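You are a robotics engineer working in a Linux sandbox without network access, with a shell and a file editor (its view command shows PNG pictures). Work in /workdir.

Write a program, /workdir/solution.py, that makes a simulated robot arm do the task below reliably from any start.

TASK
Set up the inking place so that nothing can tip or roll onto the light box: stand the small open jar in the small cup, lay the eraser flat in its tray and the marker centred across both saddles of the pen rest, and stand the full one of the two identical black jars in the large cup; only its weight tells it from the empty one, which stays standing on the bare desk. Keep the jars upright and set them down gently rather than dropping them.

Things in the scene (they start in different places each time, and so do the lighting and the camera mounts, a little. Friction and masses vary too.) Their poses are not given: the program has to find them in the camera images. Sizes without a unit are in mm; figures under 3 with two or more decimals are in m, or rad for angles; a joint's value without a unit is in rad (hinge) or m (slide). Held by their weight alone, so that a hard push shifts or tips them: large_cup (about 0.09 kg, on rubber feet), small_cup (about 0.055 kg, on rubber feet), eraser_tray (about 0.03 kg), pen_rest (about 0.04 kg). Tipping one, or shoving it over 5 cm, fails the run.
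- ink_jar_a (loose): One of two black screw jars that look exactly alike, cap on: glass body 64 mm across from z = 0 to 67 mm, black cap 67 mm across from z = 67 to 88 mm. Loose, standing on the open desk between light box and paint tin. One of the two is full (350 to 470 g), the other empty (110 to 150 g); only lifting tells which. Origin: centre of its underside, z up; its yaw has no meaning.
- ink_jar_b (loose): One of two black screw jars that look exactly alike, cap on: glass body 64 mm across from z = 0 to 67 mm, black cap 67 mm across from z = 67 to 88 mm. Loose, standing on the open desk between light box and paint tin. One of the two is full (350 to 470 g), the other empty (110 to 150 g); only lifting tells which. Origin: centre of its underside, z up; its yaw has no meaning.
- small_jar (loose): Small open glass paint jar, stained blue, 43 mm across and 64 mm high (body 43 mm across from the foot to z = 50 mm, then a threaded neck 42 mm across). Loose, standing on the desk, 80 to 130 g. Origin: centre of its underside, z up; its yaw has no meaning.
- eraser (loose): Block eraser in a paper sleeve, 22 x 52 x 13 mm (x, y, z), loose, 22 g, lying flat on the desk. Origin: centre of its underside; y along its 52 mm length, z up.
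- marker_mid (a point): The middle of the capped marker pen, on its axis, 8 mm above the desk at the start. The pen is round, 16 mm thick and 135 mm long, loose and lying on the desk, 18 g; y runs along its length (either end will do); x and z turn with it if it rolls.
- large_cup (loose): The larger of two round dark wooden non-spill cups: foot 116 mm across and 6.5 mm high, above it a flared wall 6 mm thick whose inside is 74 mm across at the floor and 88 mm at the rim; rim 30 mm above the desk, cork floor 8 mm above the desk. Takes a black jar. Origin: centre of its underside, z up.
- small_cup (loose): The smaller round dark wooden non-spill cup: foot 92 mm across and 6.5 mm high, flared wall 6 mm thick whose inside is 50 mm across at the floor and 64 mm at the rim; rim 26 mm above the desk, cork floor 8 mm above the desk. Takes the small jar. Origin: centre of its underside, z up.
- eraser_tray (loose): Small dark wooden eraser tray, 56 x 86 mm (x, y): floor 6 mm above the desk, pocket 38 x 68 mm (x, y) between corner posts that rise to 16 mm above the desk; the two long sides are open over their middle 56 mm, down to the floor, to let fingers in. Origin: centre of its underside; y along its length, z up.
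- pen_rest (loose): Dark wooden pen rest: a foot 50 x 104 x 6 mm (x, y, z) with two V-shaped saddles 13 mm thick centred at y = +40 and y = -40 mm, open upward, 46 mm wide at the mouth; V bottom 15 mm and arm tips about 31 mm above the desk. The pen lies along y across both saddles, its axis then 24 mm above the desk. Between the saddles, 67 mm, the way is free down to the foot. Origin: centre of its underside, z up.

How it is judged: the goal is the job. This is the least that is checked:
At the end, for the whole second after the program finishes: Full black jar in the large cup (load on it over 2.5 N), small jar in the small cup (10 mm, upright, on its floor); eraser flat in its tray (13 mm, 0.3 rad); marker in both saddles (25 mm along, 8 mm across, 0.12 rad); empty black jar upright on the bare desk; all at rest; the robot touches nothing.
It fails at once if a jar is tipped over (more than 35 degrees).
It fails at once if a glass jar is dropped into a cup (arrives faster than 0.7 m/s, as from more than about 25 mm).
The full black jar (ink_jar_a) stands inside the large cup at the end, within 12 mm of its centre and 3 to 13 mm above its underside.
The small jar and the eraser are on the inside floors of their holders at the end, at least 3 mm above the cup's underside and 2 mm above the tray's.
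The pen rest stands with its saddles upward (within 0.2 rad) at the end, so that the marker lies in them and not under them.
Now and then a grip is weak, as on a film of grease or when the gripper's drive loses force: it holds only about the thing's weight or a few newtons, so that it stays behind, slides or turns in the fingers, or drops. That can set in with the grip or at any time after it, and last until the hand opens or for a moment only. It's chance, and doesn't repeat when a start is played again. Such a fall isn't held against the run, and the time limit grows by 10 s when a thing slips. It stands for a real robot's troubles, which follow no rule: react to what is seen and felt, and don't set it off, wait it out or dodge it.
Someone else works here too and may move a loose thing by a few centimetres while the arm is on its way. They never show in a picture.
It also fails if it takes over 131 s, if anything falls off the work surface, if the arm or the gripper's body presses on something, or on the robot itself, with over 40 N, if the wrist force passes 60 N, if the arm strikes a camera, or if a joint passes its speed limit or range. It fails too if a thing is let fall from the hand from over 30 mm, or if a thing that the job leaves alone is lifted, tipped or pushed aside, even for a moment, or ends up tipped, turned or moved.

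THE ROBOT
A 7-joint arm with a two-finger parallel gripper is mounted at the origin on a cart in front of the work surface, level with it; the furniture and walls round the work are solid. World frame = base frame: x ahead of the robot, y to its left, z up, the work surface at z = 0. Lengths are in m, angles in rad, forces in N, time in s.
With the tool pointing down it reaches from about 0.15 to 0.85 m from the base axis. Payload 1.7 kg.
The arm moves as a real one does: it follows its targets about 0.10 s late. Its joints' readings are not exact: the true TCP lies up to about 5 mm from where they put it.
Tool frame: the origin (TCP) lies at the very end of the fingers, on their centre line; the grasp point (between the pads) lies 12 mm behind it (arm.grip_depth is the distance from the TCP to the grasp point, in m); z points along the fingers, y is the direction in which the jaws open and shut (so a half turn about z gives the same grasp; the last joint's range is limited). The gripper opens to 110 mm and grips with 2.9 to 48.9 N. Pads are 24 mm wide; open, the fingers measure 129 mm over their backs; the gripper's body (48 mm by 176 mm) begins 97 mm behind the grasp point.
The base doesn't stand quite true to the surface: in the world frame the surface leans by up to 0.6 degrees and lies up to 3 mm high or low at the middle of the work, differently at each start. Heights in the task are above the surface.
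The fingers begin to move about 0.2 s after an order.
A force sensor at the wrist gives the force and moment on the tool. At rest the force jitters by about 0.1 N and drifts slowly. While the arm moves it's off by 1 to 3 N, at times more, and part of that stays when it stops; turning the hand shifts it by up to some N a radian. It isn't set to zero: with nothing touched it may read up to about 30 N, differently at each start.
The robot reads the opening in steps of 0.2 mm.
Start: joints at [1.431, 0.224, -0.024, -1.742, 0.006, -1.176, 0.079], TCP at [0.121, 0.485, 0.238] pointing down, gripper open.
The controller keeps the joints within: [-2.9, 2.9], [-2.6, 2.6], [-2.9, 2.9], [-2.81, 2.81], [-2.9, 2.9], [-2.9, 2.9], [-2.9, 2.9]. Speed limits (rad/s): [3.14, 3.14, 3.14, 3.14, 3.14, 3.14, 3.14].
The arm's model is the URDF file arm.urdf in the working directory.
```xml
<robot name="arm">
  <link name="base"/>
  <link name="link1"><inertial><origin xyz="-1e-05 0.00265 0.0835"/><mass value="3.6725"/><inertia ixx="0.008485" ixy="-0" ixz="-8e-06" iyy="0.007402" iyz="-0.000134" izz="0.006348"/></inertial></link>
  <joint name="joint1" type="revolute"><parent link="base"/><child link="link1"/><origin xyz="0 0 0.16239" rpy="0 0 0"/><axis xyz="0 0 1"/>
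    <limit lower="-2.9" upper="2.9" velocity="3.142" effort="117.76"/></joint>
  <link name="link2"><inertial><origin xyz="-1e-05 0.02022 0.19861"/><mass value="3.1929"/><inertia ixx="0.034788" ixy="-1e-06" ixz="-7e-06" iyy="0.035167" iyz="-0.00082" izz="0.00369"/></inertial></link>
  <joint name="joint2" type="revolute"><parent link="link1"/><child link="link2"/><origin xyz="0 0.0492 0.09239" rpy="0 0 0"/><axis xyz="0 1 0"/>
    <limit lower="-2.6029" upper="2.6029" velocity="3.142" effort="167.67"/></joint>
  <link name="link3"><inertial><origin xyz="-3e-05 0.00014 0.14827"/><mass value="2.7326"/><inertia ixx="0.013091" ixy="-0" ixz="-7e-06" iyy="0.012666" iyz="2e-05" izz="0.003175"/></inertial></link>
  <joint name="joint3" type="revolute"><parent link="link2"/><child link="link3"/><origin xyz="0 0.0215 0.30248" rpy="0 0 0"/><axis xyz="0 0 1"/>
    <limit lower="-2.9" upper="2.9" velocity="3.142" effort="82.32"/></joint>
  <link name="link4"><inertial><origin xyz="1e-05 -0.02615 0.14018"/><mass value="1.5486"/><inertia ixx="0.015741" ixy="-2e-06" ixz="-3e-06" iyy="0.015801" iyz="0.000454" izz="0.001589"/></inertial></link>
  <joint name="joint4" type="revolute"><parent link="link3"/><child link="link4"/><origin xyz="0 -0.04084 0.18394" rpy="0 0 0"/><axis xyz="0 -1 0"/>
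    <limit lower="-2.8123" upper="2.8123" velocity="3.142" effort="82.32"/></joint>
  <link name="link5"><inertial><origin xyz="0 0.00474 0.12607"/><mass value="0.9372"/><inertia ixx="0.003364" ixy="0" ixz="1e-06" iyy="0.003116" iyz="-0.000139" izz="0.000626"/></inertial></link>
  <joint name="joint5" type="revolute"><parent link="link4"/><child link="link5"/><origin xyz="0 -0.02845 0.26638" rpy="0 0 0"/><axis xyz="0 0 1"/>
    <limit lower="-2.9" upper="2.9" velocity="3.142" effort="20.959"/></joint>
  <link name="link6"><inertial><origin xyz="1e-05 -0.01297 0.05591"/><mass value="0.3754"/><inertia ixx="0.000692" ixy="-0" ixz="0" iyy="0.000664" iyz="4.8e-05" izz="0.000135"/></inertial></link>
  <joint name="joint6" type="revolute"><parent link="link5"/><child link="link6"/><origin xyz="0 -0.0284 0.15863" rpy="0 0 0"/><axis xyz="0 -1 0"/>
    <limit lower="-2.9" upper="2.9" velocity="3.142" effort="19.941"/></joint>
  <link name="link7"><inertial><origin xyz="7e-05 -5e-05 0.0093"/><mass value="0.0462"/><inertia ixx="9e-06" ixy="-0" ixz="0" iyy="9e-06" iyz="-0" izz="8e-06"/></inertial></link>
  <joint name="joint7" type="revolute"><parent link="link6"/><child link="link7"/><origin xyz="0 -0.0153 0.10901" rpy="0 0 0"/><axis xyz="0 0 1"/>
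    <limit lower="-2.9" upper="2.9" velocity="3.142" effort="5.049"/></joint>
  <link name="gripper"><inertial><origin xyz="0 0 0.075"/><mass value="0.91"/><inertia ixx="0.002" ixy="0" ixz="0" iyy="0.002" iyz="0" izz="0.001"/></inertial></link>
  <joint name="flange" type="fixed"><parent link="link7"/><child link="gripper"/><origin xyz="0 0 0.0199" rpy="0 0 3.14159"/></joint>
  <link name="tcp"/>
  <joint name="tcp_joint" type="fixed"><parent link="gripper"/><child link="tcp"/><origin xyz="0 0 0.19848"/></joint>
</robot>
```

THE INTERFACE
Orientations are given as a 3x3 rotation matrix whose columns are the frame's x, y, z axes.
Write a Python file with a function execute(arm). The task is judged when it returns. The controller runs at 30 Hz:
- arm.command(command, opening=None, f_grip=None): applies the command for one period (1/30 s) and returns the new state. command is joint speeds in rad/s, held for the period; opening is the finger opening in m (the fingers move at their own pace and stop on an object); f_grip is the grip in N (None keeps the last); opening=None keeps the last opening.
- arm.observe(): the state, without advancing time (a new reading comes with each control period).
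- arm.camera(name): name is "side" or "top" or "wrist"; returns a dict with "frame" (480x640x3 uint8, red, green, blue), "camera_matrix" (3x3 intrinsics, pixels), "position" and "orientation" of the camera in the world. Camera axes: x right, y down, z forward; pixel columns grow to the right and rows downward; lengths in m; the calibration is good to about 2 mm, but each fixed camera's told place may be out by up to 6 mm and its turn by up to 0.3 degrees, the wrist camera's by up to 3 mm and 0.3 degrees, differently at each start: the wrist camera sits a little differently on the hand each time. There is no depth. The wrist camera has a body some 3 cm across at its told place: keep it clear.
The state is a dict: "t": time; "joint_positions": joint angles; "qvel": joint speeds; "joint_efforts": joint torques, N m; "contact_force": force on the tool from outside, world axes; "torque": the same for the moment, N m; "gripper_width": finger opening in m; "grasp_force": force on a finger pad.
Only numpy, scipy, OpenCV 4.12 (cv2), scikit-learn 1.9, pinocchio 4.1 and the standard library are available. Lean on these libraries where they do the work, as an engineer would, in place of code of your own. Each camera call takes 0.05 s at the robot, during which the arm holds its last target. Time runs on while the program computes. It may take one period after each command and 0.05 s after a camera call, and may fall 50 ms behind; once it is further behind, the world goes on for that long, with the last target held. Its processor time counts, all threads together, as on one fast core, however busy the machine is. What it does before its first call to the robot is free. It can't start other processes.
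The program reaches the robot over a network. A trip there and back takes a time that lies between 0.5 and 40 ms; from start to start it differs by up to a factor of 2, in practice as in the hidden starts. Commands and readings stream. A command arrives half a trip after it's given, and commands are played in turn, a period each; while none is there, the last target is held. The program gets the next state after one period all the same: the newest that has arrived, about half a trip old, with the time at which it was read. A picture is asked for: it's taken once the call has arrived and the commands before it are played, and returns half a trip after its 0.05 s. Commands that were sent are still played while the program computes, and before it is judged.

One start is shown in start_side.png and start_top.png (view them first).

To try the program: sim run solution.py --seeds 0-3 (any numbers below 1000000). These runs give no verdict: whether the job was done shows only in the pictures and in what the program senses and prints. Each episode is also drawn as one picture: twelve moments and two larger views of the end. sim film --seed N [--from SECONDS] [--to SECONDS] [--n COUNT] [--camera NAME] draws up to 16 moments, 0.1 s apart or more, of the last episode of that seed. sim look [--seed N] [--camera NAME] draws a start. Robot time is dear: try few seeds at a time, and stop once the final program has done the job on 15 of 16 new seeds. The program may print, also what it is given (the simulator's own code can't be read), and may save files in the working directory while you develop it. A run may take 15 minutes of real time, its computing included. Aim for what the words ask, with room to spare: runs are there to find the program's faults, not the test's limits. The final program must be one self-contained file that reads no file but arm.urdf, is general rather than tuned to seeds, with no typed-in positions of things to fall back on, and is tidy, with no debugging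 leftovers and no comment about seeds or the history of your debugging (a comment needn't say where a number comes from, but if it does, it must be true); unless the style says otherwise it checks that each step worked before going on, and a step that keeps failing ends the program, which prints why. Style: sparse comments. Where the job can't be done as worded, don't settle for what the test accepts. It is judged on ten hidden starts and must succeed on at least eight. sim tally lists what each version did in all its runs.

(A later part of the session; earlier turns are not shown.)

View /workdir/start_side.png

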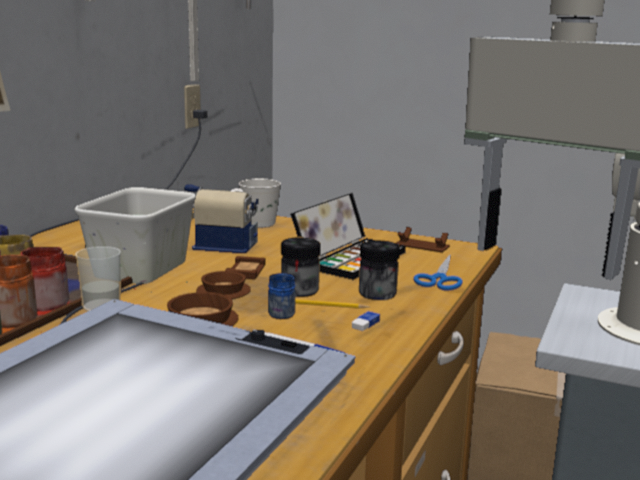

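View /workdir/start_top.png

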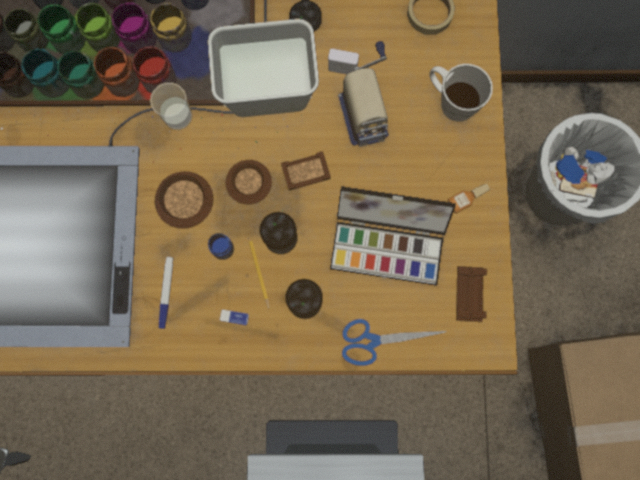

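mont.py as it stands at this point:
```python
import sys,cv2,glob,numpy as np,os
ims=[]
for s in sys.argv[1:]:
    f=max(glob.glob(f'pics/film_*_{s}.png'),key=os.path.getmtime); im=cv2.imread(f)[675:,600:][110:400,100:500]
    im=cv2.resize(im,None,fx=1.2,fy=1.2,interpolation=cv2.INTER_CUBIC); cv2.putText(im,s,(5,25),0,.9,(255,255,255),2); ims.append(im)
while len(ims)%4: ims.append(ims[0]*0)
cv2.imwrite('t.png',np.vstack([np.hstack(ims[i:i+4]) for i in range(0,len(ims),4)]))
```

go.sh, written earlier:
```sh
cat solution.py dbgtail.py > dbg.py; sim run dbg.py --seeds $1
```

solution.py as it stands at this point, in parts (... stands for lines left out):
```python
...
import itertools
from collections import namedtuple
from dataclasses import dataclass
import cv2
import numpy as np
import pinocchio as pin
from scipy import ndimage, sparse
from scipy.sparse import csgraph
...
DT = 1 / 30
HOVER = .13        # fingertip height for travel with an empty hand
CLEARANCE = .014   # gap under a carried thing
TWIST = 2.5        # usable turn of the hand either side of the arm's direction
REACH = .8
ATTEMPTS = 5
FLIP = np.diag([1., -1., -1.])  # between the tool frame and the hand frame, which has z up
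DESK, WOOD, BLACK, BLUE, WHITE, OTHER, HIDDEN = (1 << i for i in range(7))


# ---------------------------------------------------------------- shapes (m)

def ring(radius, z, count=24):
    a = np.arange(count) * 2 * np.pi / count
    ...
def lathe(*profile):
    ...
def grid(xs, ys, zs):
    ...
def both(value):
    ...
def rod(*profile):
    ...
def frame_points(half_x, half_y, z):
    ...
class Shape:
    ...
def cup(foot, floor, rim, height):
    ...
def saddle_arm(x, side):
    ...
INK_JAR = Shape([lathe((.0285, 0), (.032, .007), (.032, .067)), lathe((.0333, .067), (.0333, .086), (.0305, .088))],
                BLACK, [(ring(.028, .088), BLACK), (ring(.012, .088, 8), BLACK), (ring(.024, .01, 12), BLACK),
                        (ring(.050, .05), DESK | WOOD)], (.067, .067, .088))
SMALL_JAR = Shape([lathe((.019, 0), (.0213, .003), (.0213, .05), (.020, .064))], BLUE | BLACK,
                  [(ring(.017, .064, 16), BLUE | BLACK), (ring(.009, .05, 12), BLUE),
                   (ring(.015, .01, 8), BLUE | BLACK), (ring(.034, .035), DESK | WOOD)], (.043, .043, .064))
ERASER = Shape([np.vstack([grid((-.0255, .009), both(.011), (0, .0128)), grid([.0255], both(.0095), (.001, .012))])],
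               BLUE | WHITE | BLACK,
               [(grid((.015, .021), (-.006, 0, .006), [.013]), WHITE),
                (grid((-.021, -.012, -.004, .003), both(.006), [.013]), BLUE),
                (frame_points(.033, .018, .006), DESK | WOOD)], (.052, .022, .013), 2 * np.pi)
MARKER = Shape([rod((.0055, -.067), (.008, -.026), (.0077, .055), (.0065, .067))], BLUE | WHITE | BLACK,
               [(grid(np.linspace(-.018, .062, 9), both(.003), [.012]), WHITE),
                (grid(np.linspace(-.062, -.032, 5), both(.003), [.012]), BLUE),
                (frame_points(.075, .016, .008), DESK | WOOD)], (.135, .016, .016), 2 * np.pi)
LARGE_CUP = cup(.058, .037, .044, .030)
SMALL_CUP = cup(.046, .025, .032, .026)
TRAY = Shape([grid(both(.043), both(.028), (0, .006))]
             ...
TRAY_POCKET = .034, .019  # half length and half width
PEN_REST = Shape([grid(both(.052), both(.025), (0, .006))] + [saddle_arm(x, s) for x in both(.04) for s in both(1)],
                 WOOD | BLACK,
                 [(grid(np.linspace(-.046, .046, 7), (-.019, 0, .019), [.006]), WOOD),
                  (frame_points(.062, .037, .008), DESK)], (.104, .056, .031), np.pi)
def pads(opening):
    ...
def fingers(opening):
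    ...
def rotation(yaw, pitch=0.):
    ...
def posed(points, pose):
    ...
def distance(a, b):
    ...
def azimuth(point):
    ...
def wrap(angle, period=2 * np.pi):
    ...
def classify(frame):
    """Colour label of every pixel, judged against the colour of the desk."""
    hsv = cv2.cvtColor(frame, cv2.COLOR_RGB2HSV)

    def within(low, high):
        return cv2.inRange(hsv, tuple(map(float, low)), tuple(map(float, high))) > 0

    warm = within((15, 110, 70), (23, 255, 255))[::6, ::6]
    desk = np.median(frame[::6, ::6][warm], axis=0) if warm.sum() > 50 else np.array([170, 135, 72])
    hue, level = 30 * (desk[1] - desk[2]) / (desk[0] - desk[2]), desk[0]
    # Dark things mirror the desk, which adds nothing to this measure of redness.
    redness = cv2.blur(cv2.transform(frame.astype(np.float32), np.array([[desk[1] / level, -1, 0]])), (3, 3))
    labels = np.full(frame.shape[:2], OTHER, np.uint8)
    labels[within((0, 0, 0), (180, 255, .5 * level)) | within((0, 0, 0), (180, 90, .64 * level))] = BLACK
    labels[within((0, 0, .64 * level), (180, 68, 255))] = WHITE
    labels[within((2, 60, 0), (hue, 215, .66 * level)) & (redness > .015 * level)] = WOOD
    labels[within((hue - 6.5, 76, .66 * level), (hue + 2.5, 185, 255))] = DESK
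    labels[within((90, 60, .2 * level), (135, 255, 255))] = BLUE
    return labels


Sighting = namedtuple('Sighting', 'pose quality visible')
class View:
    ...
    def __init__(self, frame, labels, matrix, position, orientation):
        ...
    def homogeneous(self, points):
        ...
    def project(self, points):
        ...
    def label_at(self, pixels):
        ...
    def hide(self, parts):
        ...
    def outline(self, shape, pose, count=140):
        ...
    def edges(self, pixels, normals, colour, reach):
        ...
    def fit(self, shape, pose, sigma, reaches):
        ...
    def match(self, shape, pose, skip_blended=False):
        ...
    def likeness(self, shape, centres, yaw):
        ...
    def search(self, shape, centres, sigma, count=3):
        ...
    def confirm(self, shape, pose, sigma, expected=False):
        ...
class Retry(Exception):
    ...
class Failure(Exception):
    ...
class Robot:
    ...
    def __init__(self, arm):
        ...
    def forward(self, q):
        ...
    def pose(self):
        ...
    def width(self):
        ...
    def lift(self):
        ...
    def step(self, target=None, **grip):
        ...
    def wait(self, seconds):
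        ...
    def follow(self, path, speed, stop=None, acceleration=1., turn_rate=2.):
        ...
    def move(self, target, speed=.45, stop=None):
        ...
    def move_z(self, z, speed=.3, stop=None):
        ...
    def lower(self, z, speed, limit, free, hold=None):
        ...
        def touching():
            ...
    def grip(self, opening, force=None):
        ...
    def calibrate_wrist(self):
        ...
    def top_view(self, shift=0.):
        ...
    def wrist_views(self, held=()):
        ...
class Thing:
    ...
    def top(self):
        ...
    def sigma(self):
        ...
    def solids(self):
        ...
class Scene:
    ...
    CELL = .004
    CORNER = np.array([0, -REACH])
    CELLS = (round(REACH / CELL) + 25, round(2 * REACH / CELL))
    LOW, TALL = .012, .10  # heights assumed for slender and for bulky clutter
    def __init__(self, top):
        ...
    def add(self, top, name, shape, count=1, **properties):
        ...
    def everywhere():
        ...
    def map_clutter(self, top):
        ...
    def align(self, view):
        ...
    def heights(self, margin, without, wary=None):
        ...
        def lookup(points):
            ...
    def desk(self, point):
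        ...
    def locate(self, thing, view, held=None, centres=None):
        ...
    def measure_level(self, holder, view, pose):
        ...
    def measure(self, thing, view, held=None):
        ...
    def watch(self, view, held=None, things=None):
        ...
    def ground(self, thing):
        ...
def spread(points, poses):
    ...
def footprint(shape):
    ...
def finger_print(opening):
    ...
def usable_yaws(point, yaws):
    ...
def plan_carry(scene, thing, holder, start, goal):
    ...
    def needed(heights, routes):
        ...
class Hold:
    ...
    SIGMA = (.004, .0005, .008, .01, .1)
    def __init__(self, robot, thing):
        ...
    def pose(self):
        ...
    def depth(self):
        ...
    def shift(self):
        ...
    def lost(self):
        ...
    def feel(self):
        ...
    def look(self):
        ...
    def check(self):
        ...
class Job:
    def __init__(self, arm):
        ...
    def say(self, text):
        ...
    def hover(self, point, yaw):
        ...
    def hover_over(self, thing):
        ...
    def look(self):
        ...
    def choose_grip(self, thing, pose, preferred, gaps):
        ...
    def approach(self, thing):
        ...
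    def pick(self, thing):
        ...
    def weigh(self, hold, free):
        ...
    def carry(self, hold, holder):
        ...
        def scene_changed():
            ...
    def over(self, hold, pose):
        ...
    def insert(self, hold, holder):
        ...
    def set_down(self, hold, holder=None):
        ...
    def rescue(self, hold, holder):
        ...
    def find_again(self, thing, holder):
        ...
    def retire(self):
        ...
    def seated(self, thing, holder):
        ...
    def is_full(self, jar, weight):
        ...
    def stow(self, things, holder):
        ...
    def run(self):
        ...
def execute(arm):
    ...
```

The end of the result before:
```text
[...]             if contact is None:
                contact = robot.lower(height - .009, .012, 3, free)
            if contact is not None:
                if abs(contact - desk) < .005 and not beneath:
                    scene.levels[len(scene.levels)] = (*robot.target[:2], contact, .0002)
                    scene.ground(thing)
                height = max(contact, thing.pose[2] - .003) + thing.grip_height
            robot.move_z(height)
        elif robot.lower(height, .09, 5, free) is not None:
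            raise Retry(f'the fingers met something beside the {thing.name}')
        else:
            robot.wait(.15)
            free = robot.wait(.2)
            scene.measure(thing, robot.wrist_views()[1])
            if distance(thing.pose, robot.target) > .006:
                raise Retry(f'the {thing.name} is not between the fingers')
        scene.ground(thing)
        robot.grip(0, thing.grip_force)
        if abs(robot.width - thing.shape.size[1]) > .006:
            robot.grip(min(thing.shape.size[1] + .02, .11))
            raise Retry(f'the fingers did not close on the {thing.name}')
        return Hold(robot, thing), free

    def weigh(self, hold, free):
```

```bash
cd /workdir; sed -i 's/within((15, 110, 70), (23, 255, 255))/within((13, 110, 70), (25, 255, 255))/; s/^DESK, WOOD, BLACK/\nDESK, WOOD, BLACK/' solution.py; sim run solution.py --seeds 100-107 | grep -v picture
```

```text
seed 100: ran (67.4 s, 1.23 s of it while the program computed)
  peaks (forces smoothed over 0.04 s; joint_speed as a share of its limit): {'wrist_N': 11.35, 'joint_speed': 0.51}
  printed:
      8.0 s: this black jar weighs 3.8 N
     14.3 s: the black jar is in the large cup
     27.4 s: the eraser is in the eraser tray
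     32.4 s: the grip on the small jar went weak
     45.8 s: the small jar is in the small cup
     63.0 s: the marker is in the pen rest
     66.0 s: everything is in its place
seed 101: ran (72.18 s, 1.08 s of it while the program computed)
  peaks (forces smoothed over 0.04 s; joint_speed as a share of its limit): {'wrist_N': 14.11, 'joint_speed': 0.51}
  printed:
      7.6 s: this black jar weighs 1.3 N
     15.9 s: this black jar weighs 3.8 N
     22.8 s: the black jar is in the large cup
     36.1 s: the eraser is in the eraser tray
     50.0 s: the small jar is in the small cup
     67.8 s: the marker is in the pen rest
     70.8 s: everything is in its place
seed 102: ran (82.58 s, 1.18 s of it while the program computed)
  peaks (forces smoothed over 0.04 s; joint_speed as a share of its limit): {'wrist_N': 10.19, 'joint_speed': 0.61}; upsets: ['large_cup was moved 26 mm at 2.7 s']
  printed:
     16.1 s: the eraser is in the eraser tray
     22.2 s: this black jar weighs 1.6 N
     30.7 s: this black jar weighs 4.7 N
     38.4 s: the black jar is in the large cup
     43.2 s: the grip on the small jar went weak
     59.4 s: the small jar is in the small cup
     78.2 s: the marker is in the pen rest
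     81.2 s: everything is in its place
seed 103: ran (76.33 s, 1.23 s of it while the program computed)
  peaks (forces smoothed over 0.04 s; joint_speed as a share of its limit): {'wrist_N': 13.41, 'joint_speed': 0.58}; upsets: ['large_cup was moved 18 mm at 4.8 s']
  printed:
     14.3 s: the small jar is in the small cup
     19.8 s: the grip on the eraser went weak
     32.7 s: the eraser is in the eraser tray
     38.6 s: this black jar weighs 1.3 N
     47.0 s: this black jar weighs 4.3 N
     55.4 s: the black jar is in the large cup
     72.8 s: the marker is in the pen rest
     75.0 s: everything is in its place
seed 104: ran (74.02 s, 1.15 s of it while the program computed)
  peaks (forces smoothed over 0.04 s; joint_speed as a share of its limit): {'wrist_N': 14.59, 'joint_speed': 0.51}
  printed:
     14.7 s: the small jar is in the small cup
     20.4 s: this black jar weighs 1.2 N
     28.6 s: this black jar weighs 3.7 N
     37.2 s: the black jar is in the large cup
     51.5 s: the eraser is in the eraser tray
     70.5 s: the marker is in the pen rest
     72.7 s: everything is in its place
seed 105: ran (61.21 s, 1.0 s of it while the program computed)
  peaks (forces smoothed over 0.04 s; joint_speed as a share of its limit): {'wrist_N': 16.84, 'joint_speed': 0.5}; upsets: ['large_cup was moved 29 mm at 14.5 s']
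  printed:
     13.7 s: the small jar is in the small cup
     19.3 s: this black jar weighs 4.0 N
     25.7 s: the black jar is in the large cup
     38.7 s: the eraser is in the eraser tray
     57.7 s: the marker is in the pen rest
     59.9 s: everything is in its place
seed 106: ran (72.41 s, 1.19 s of it while the program computed)
  peaks (forces smoothed over 0.04 s; joint_speed as a share of its limit): {'wrist_N': 13.21, 'joint_speed': 0.51}
  printed:
     13.8 s: the small jar is in the small cup
     19.1 s: this black jar weighs 1.4 N
     27.6 s: this black jar weighs 3.9 N
     35.4 s: the black jar is in the large cup
     50.3 s: the eraser is in the eraser tray
     68.9 s: the marker is in the pen rest
     71.0 s: everything is in its place
seed 107: ran (65.28 s, 1.27 s of it while the program computed)
  peaks (forces smoothed over 0.04 s; joint_speed as a share of its limit): {'wrist_N': 10.71, 'joint_speed': 0.65}
  printed:
     15.6 s: the eraser is in the eraser tray
     21.8 s: this black jar weighs 3.8 N
     28.1 s: the black jar is in the large cup
     42.3 s: the small jar is in the small cup
     60.9 s: the marker is in the pen rest
     63.9 s: everything is in its place
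8 run
```

```bash
cd /workdir; sim run solution.py --seeds 108-115 | grep -v 'picture\|is in the'; python mont.py $(seq 100 115); sim tally
```

View /workdir/t.png

```text
seed 108: ran (70.19 s, 1.13 s of it while the program computed)
  peaks (forces smoothed over 0.04 s; joint_speed as a share of its limit): {'wrist_N': 14.23, 'joint_speed': 0.47}; upsets: ['large_cup was moved 27 mm at 4.0 s']
  printed:
     32.2 s: this black jar weighs 1.6 N
     40.6 s: this black jar weighs 3.7 N
     68.8 s: everything is in its place
seed 109: ran (70.87 s, 1.19 s of it while the program computed)
  peaks (forces smoothed over 0.04 s; joint_speed as a share of its limit): {'wrist_N': 12.75, 'joint_speed': 0.63}
  printed:
     33.1 s: this black jar weighs 1.2 N
     41.5 s: this black jar weighs 4.4 N
     69.5 s: everything is in its place
seed 110: ran (61.93 s, 1.22 s of it while the program computed)
  peaks (forces smoothed over 0.04 s; joint_speed as a share of its limit): {'wrist_N': 14.35, 'joint_speed': 0.59}
  printed:
      7.9 s: this black jar weighs 4.3 N
     60.6 s: everything is in its place
seed 111: ran (65.03 s, 1.07 s of it while the program computed)
  peaks (forces smoothed over 0.04 s; joint_speed as a share of its limit): {'wrist_N': 17.23, 'joint_speed': 0.51}
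  printed:
      7.7 s: this black jar weighs 4.5 N
     63.7 s: everything is in its place
seed 112: ran (87.3 s, 1.13 s of it while the program computed)
  peaks (forces smoothed over 0.04 s; joint_speed as a share of its limit): {'wrist_N': 9.9, 'joint_speed': 0.62}
  printed:
     20.6 s: the grip on the black jar went weak
     27.8 s: this black jar weighs 1.2 N
     36.4 s: this black jar weighs 4.8 N
     50.3 s: the small jar slid in the fingers
     85.9 s: everything is in its place
seed 113: ran (75.78 s, 1.49 s of it while the program computed)
  peaks (forces smoothed over 0.04 s; joint_speed as a share of its limit): {'wrist_N': 16.15, 'joint_speed': 0.51}
  printed:
      8.7 s: this black jar weighs 1.2 N
     17.1 s: this black jar weighs 4.0 N
     67.1 s: the marker slid in the fingers
     74.4 s: everything is in its place
seed 114: ran (79.73 s, 1.39 s of it while the program computed)
  peaks (forces smoothed over 0.04 s; joint_speed as a share of its limit): {'wrist_N': 12.08, 'joint_speed': 0.54}
  printed:
     21.6 s: the small jar slid in the fingers
     41.0 s: this black jar weighs 1.1 N
     49.3 s: this black jar weighs 3.8 N
     78.4 s: everything is in its place
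seed 115: ran (77.72 s, 1.23 s of it while the program computed)
  peaks (forces smoothed over 0.04 s; joint_speed as a share of its limit): {'wrist_N': 14.59, 'joint_speed': 0.6}
  printed:
     34.1 s: this black jar weighs 1.2 N
     41.6 s: the grip on the black jar went weak
     47.9 s: this black jar weighs 4.1 N
     76.4 s: everything is in its place
8 run
version 1, probe.py: 1 runs, on seeds 0; peak wrist force 0 N, highest fall 0 mm, largest shift of a thing to be left alone 0 mm
version 2, probe2.py: 1 runs, on seeds 0; peak wrist force 32 N, highest fall 0 mm, largest shift of a thing to be left alone 0 mm
version 3, probe3.py: 8 runs, on seeds 1-8; peak wrist force 0 N, highest fall 0 mm, largest shift of a thing to be left alone 0 mm
version 4, dbg.py: 1 runs, on seeds 0; peak wrist force 10 N, highest fall 0 mm, largest shift of a thing to be left alone 0 mm
version 5, dbg.py: 1 runs, on seeds 0; peak wrist force 9 N, highest fall 0 mm, largest shift of a thing to be left alone 0 mm
version 6, dbg.py: 2 runs, on seeds 0-1; peak wrist force 11 N, highest fall 0 mm, largest shift of a thing to be left alone 0 mm
version 7, dbg.py: 6 runs, on seeds 2-7; peak wrist force 36 N, highest fall 0 mm, largest shift of a thing to be left alone 0 mm
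version 8, dbg.py: 8 runs, on seeds 8-15; peak wrist force 16 N, highest fall 0 mm, largest shift of a thing to be left alone 0 mm
version 9, dbg.py: 8 runs, on seeds 14,16-22; peak wrist force 18 N, highest fall 0 mm, largest shift of a thing to be left alone 0 mm
version 10, drop.py: 3 runs, on seeds 23-25; peak wrist force 16 N, highest fall 29 mm, largest shift of a thing to be left alone 1 mm
version 11, drop.py: 3 runs, on seeds 26-28; peak wrist force 10 N, highest fall 9 mm, largest shift of a thing to be left alone 0 mm
version 12, solution.py as it stands: 16 runs, on seeds 100-115; peak wrist force 17 N, highest fall 0 mm, largest shift of a thing to be left alone 0 mm
```

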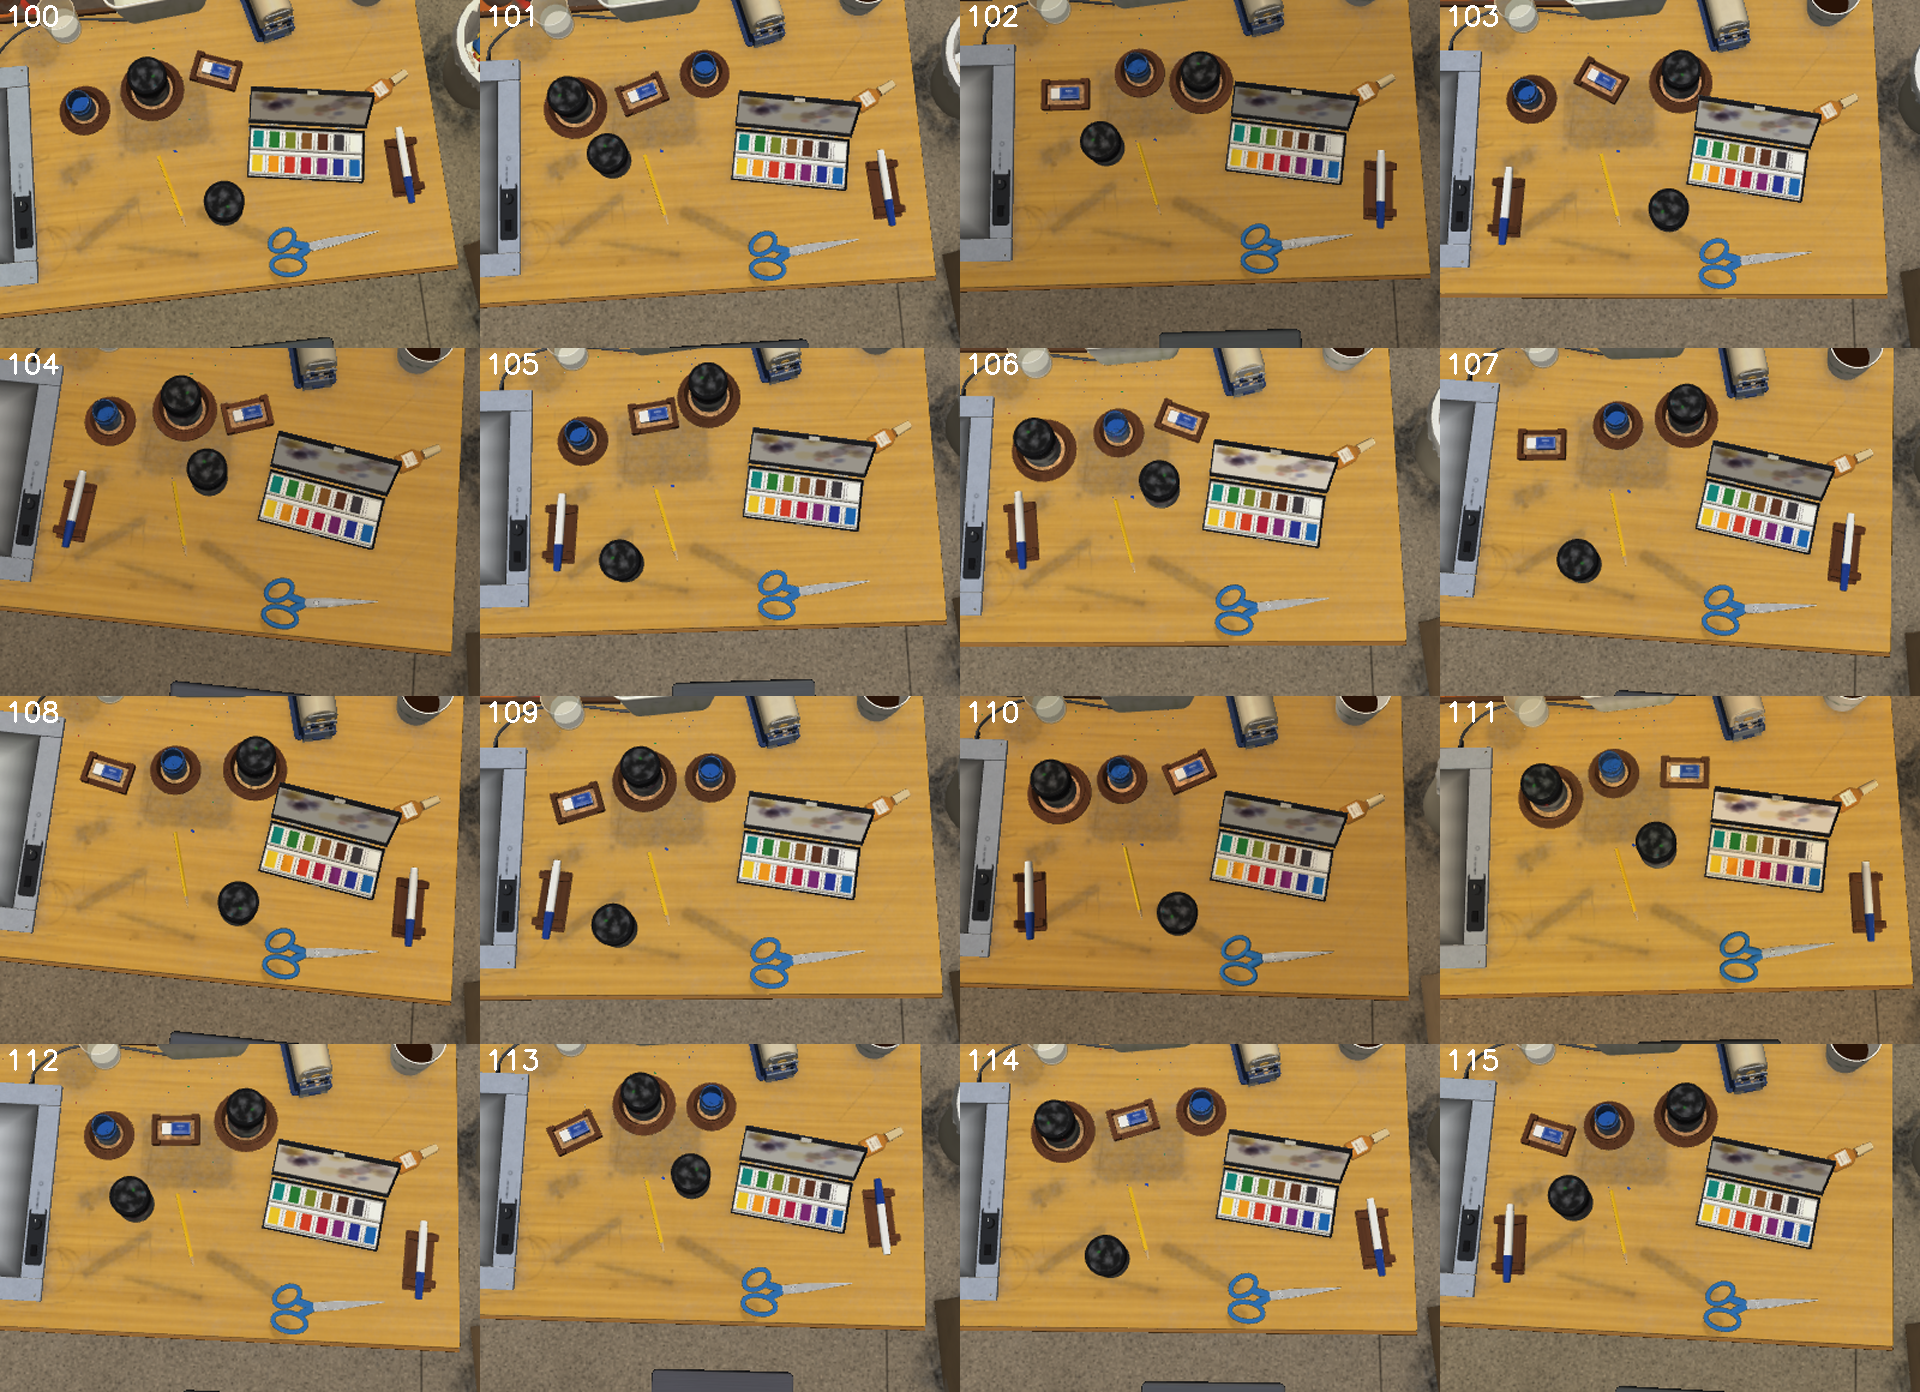

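```bash
cd /workdir; a=$(sim film --seed 112 --from 48.9 --to 50.7 --n 4 --camera wrist | grep -o '/workdir.*png'); cp $a a.png; a=$(sim film --seed 113 --from 65.7 --to 67.5 --n 4 --camera wrist| grep -o '/workdir.*png'); cp $a b.png; a=$(sim film --seed 114 --from 20.2 --to 22 --n 4 --camera wrist| grep -o '/workdir.*png'); cp $a c.png; python -c "
import cv2,numpy as np
cv2.imwrite('t.png',np.vstack([cv2.imread(f+'.png') for f in 'abc']))"
```

View /workdir/t.png

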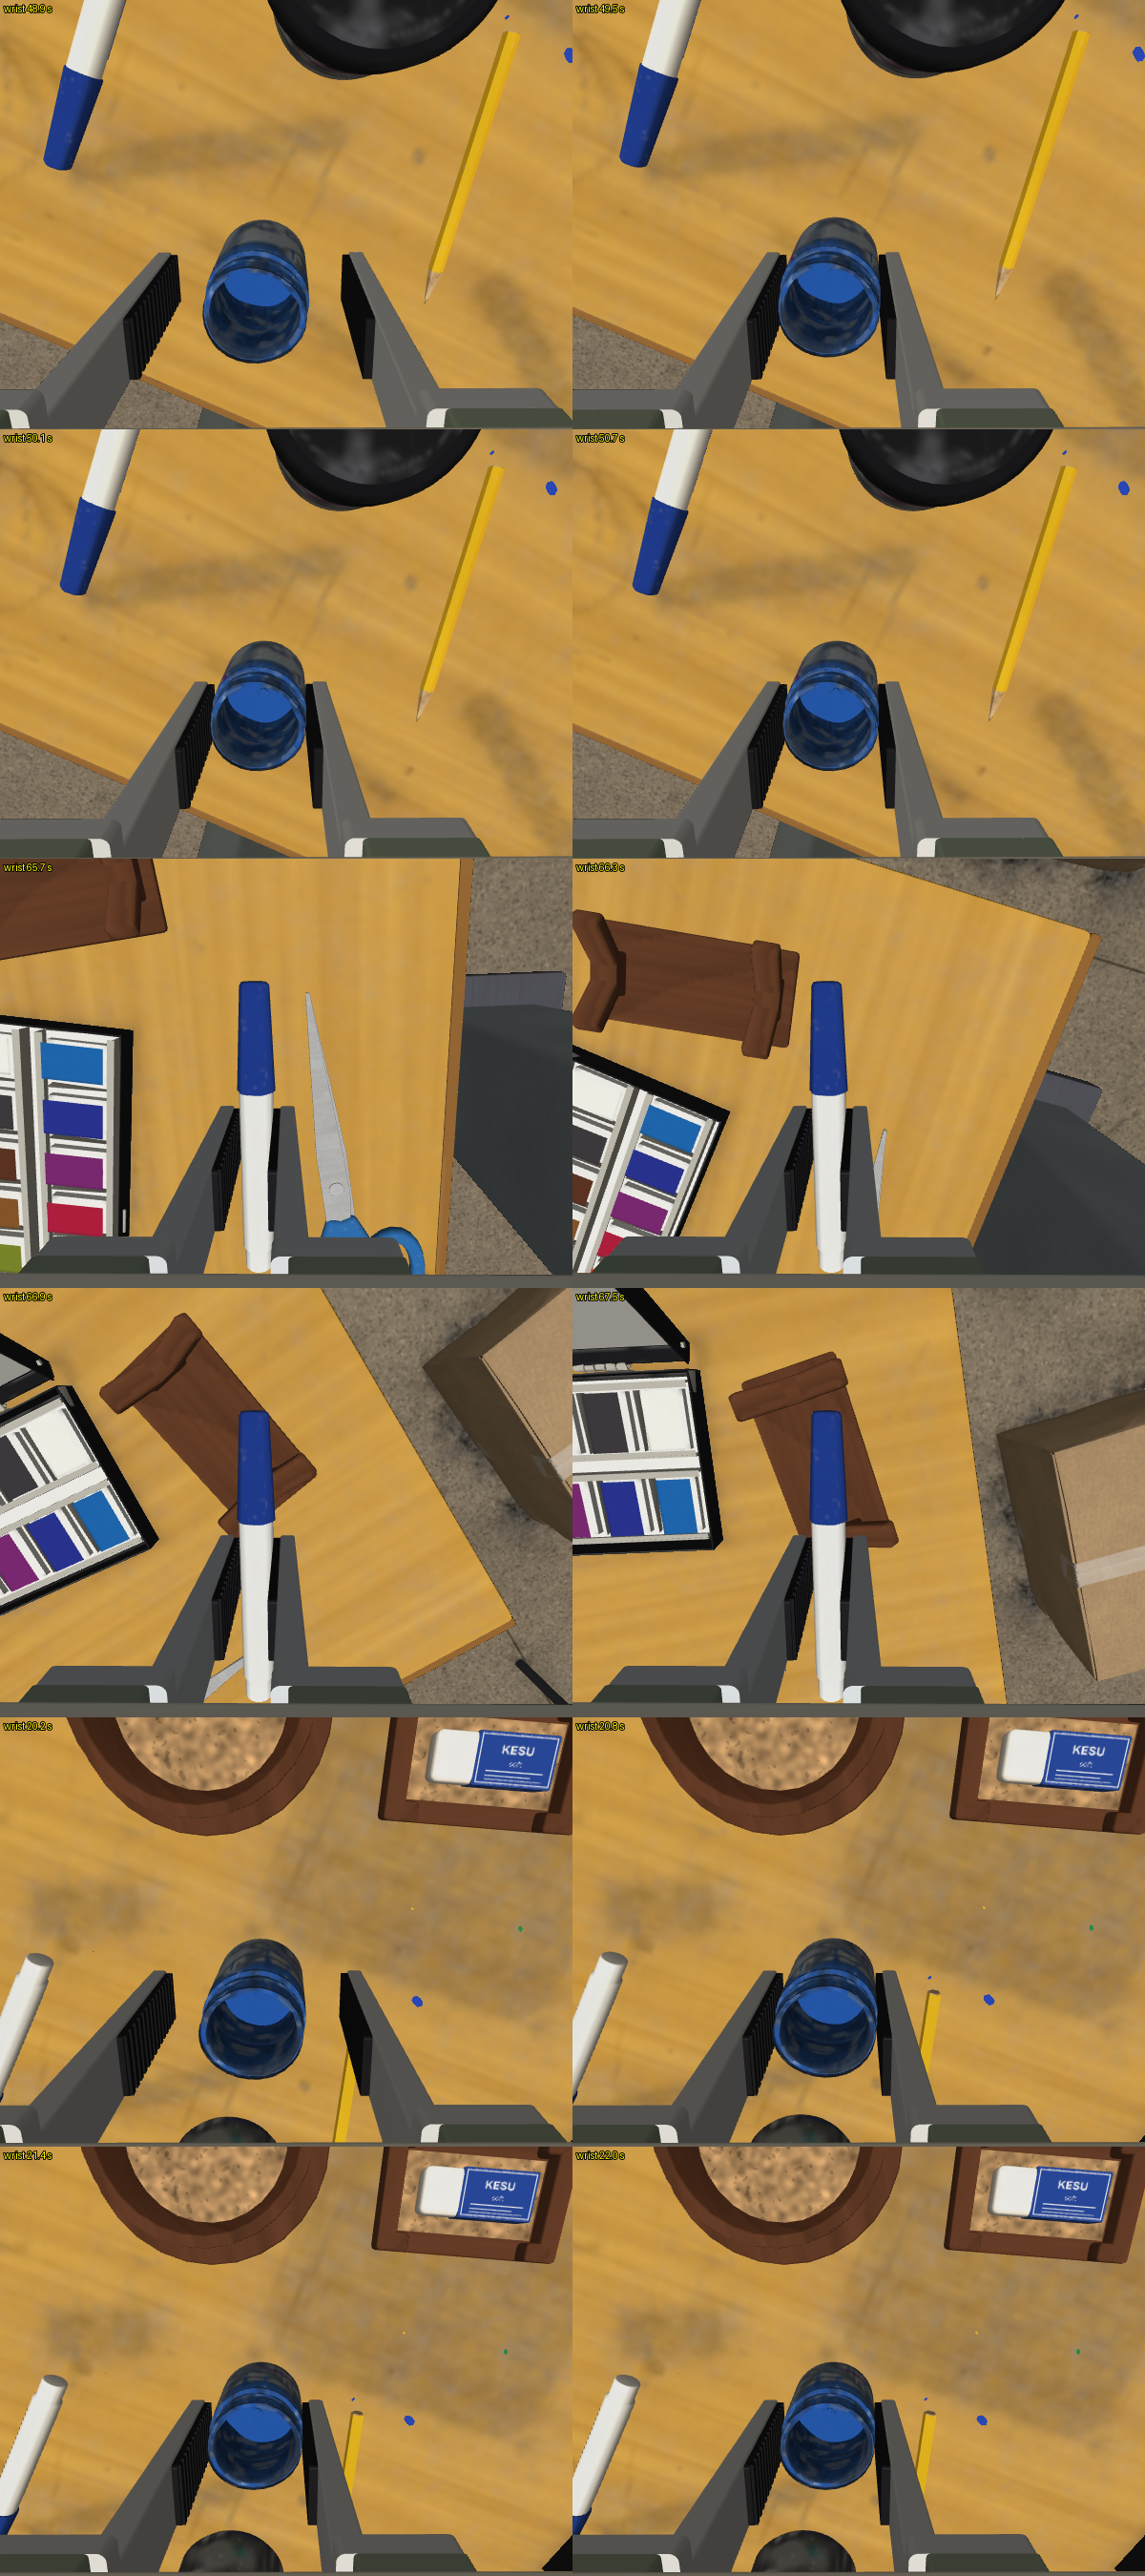

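```bash
cd /workdir; rm -rf d old __pycache__ probe*.py v.py v[234].py vis.py t[1-6].py st.py tr.py lab.py show.py mont.py inj.py drop.py dbg.py dbgtail.py go.sh o.txt t.png t2.png m[012].png a.png b.png c.png; ls; grep -n -i 'seed\|debug\|open(' solution.py; sim tally solution.py
```

```text
arm.urdf
pics
solution.py
start_side.png
start_top.png
version 1, probe.py: 1 runs, on seeds 0; peak wrist force 0 N, highest fall 0 mm, largest shift of a thing to be left alone 0 mm
version 2, probe2.py: 1 runs, on seeds 0; peak wrist force 32 N, highest fall 0 mm, largest shift of a thing to be left alone 0 mm
version 3, probe3.py: 8 runs, on seeds 1-8; peak wrist force 0 N, highest fall 0 mm, largest shift of a thing to be left alone 0 mm
version 4, dbg.py: 1 runs, on seeds 0; peak wrist force 10 N, highest fall 0 mm, largest shift of a thing to be left alone 0 mm
version 5, dbg.py: 1 runs, on seeds 0; peak wrist force 9 N, highest fall 0 mm, largest shift of a thing to be left alone 0 mm
version 6, dbg.py: 2 runs, on seeds 0-1; peak wrist force 11 N, highest fall 0 mm, largest shift of a thing to be left alone 0 mm
version 7, dbg.py: 6 runs, on seeds 2-7; peak wrist force 36 N, highest fall 0 mm, largest shift of a thing to be left alone 0 mm
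version 8, dbg.py: 8 runs, on seeds 8-15; peak wrist force 16 N, highest fall 0 mm, largest shift of a thing to be left alone 0 mm
version 9, dbg.py: 8 runs, on seeds 14,16-22; peak wrist force 18 N, highest fall 0 mm, largest shift of a thing to be left alone 0 mm
version 10, drop.py: 3 runs, on seeds 23-25; peak wrist force 16 N, highest fall 29 mm, largest shift of a thing to be left alone 1 mm
version 11, drop.py: 3 runs, on seeds 26-28; peak wrist force 10 N, highest fall 9 mm, largest shift of a thing to be left alone 0 mm
version 12, solution.py as it stands: 16 runs, on seeds 100-115; peak wrist force 17 N, highest fall 0 mm, largest shift of a thing to be left alone 0 mm
```

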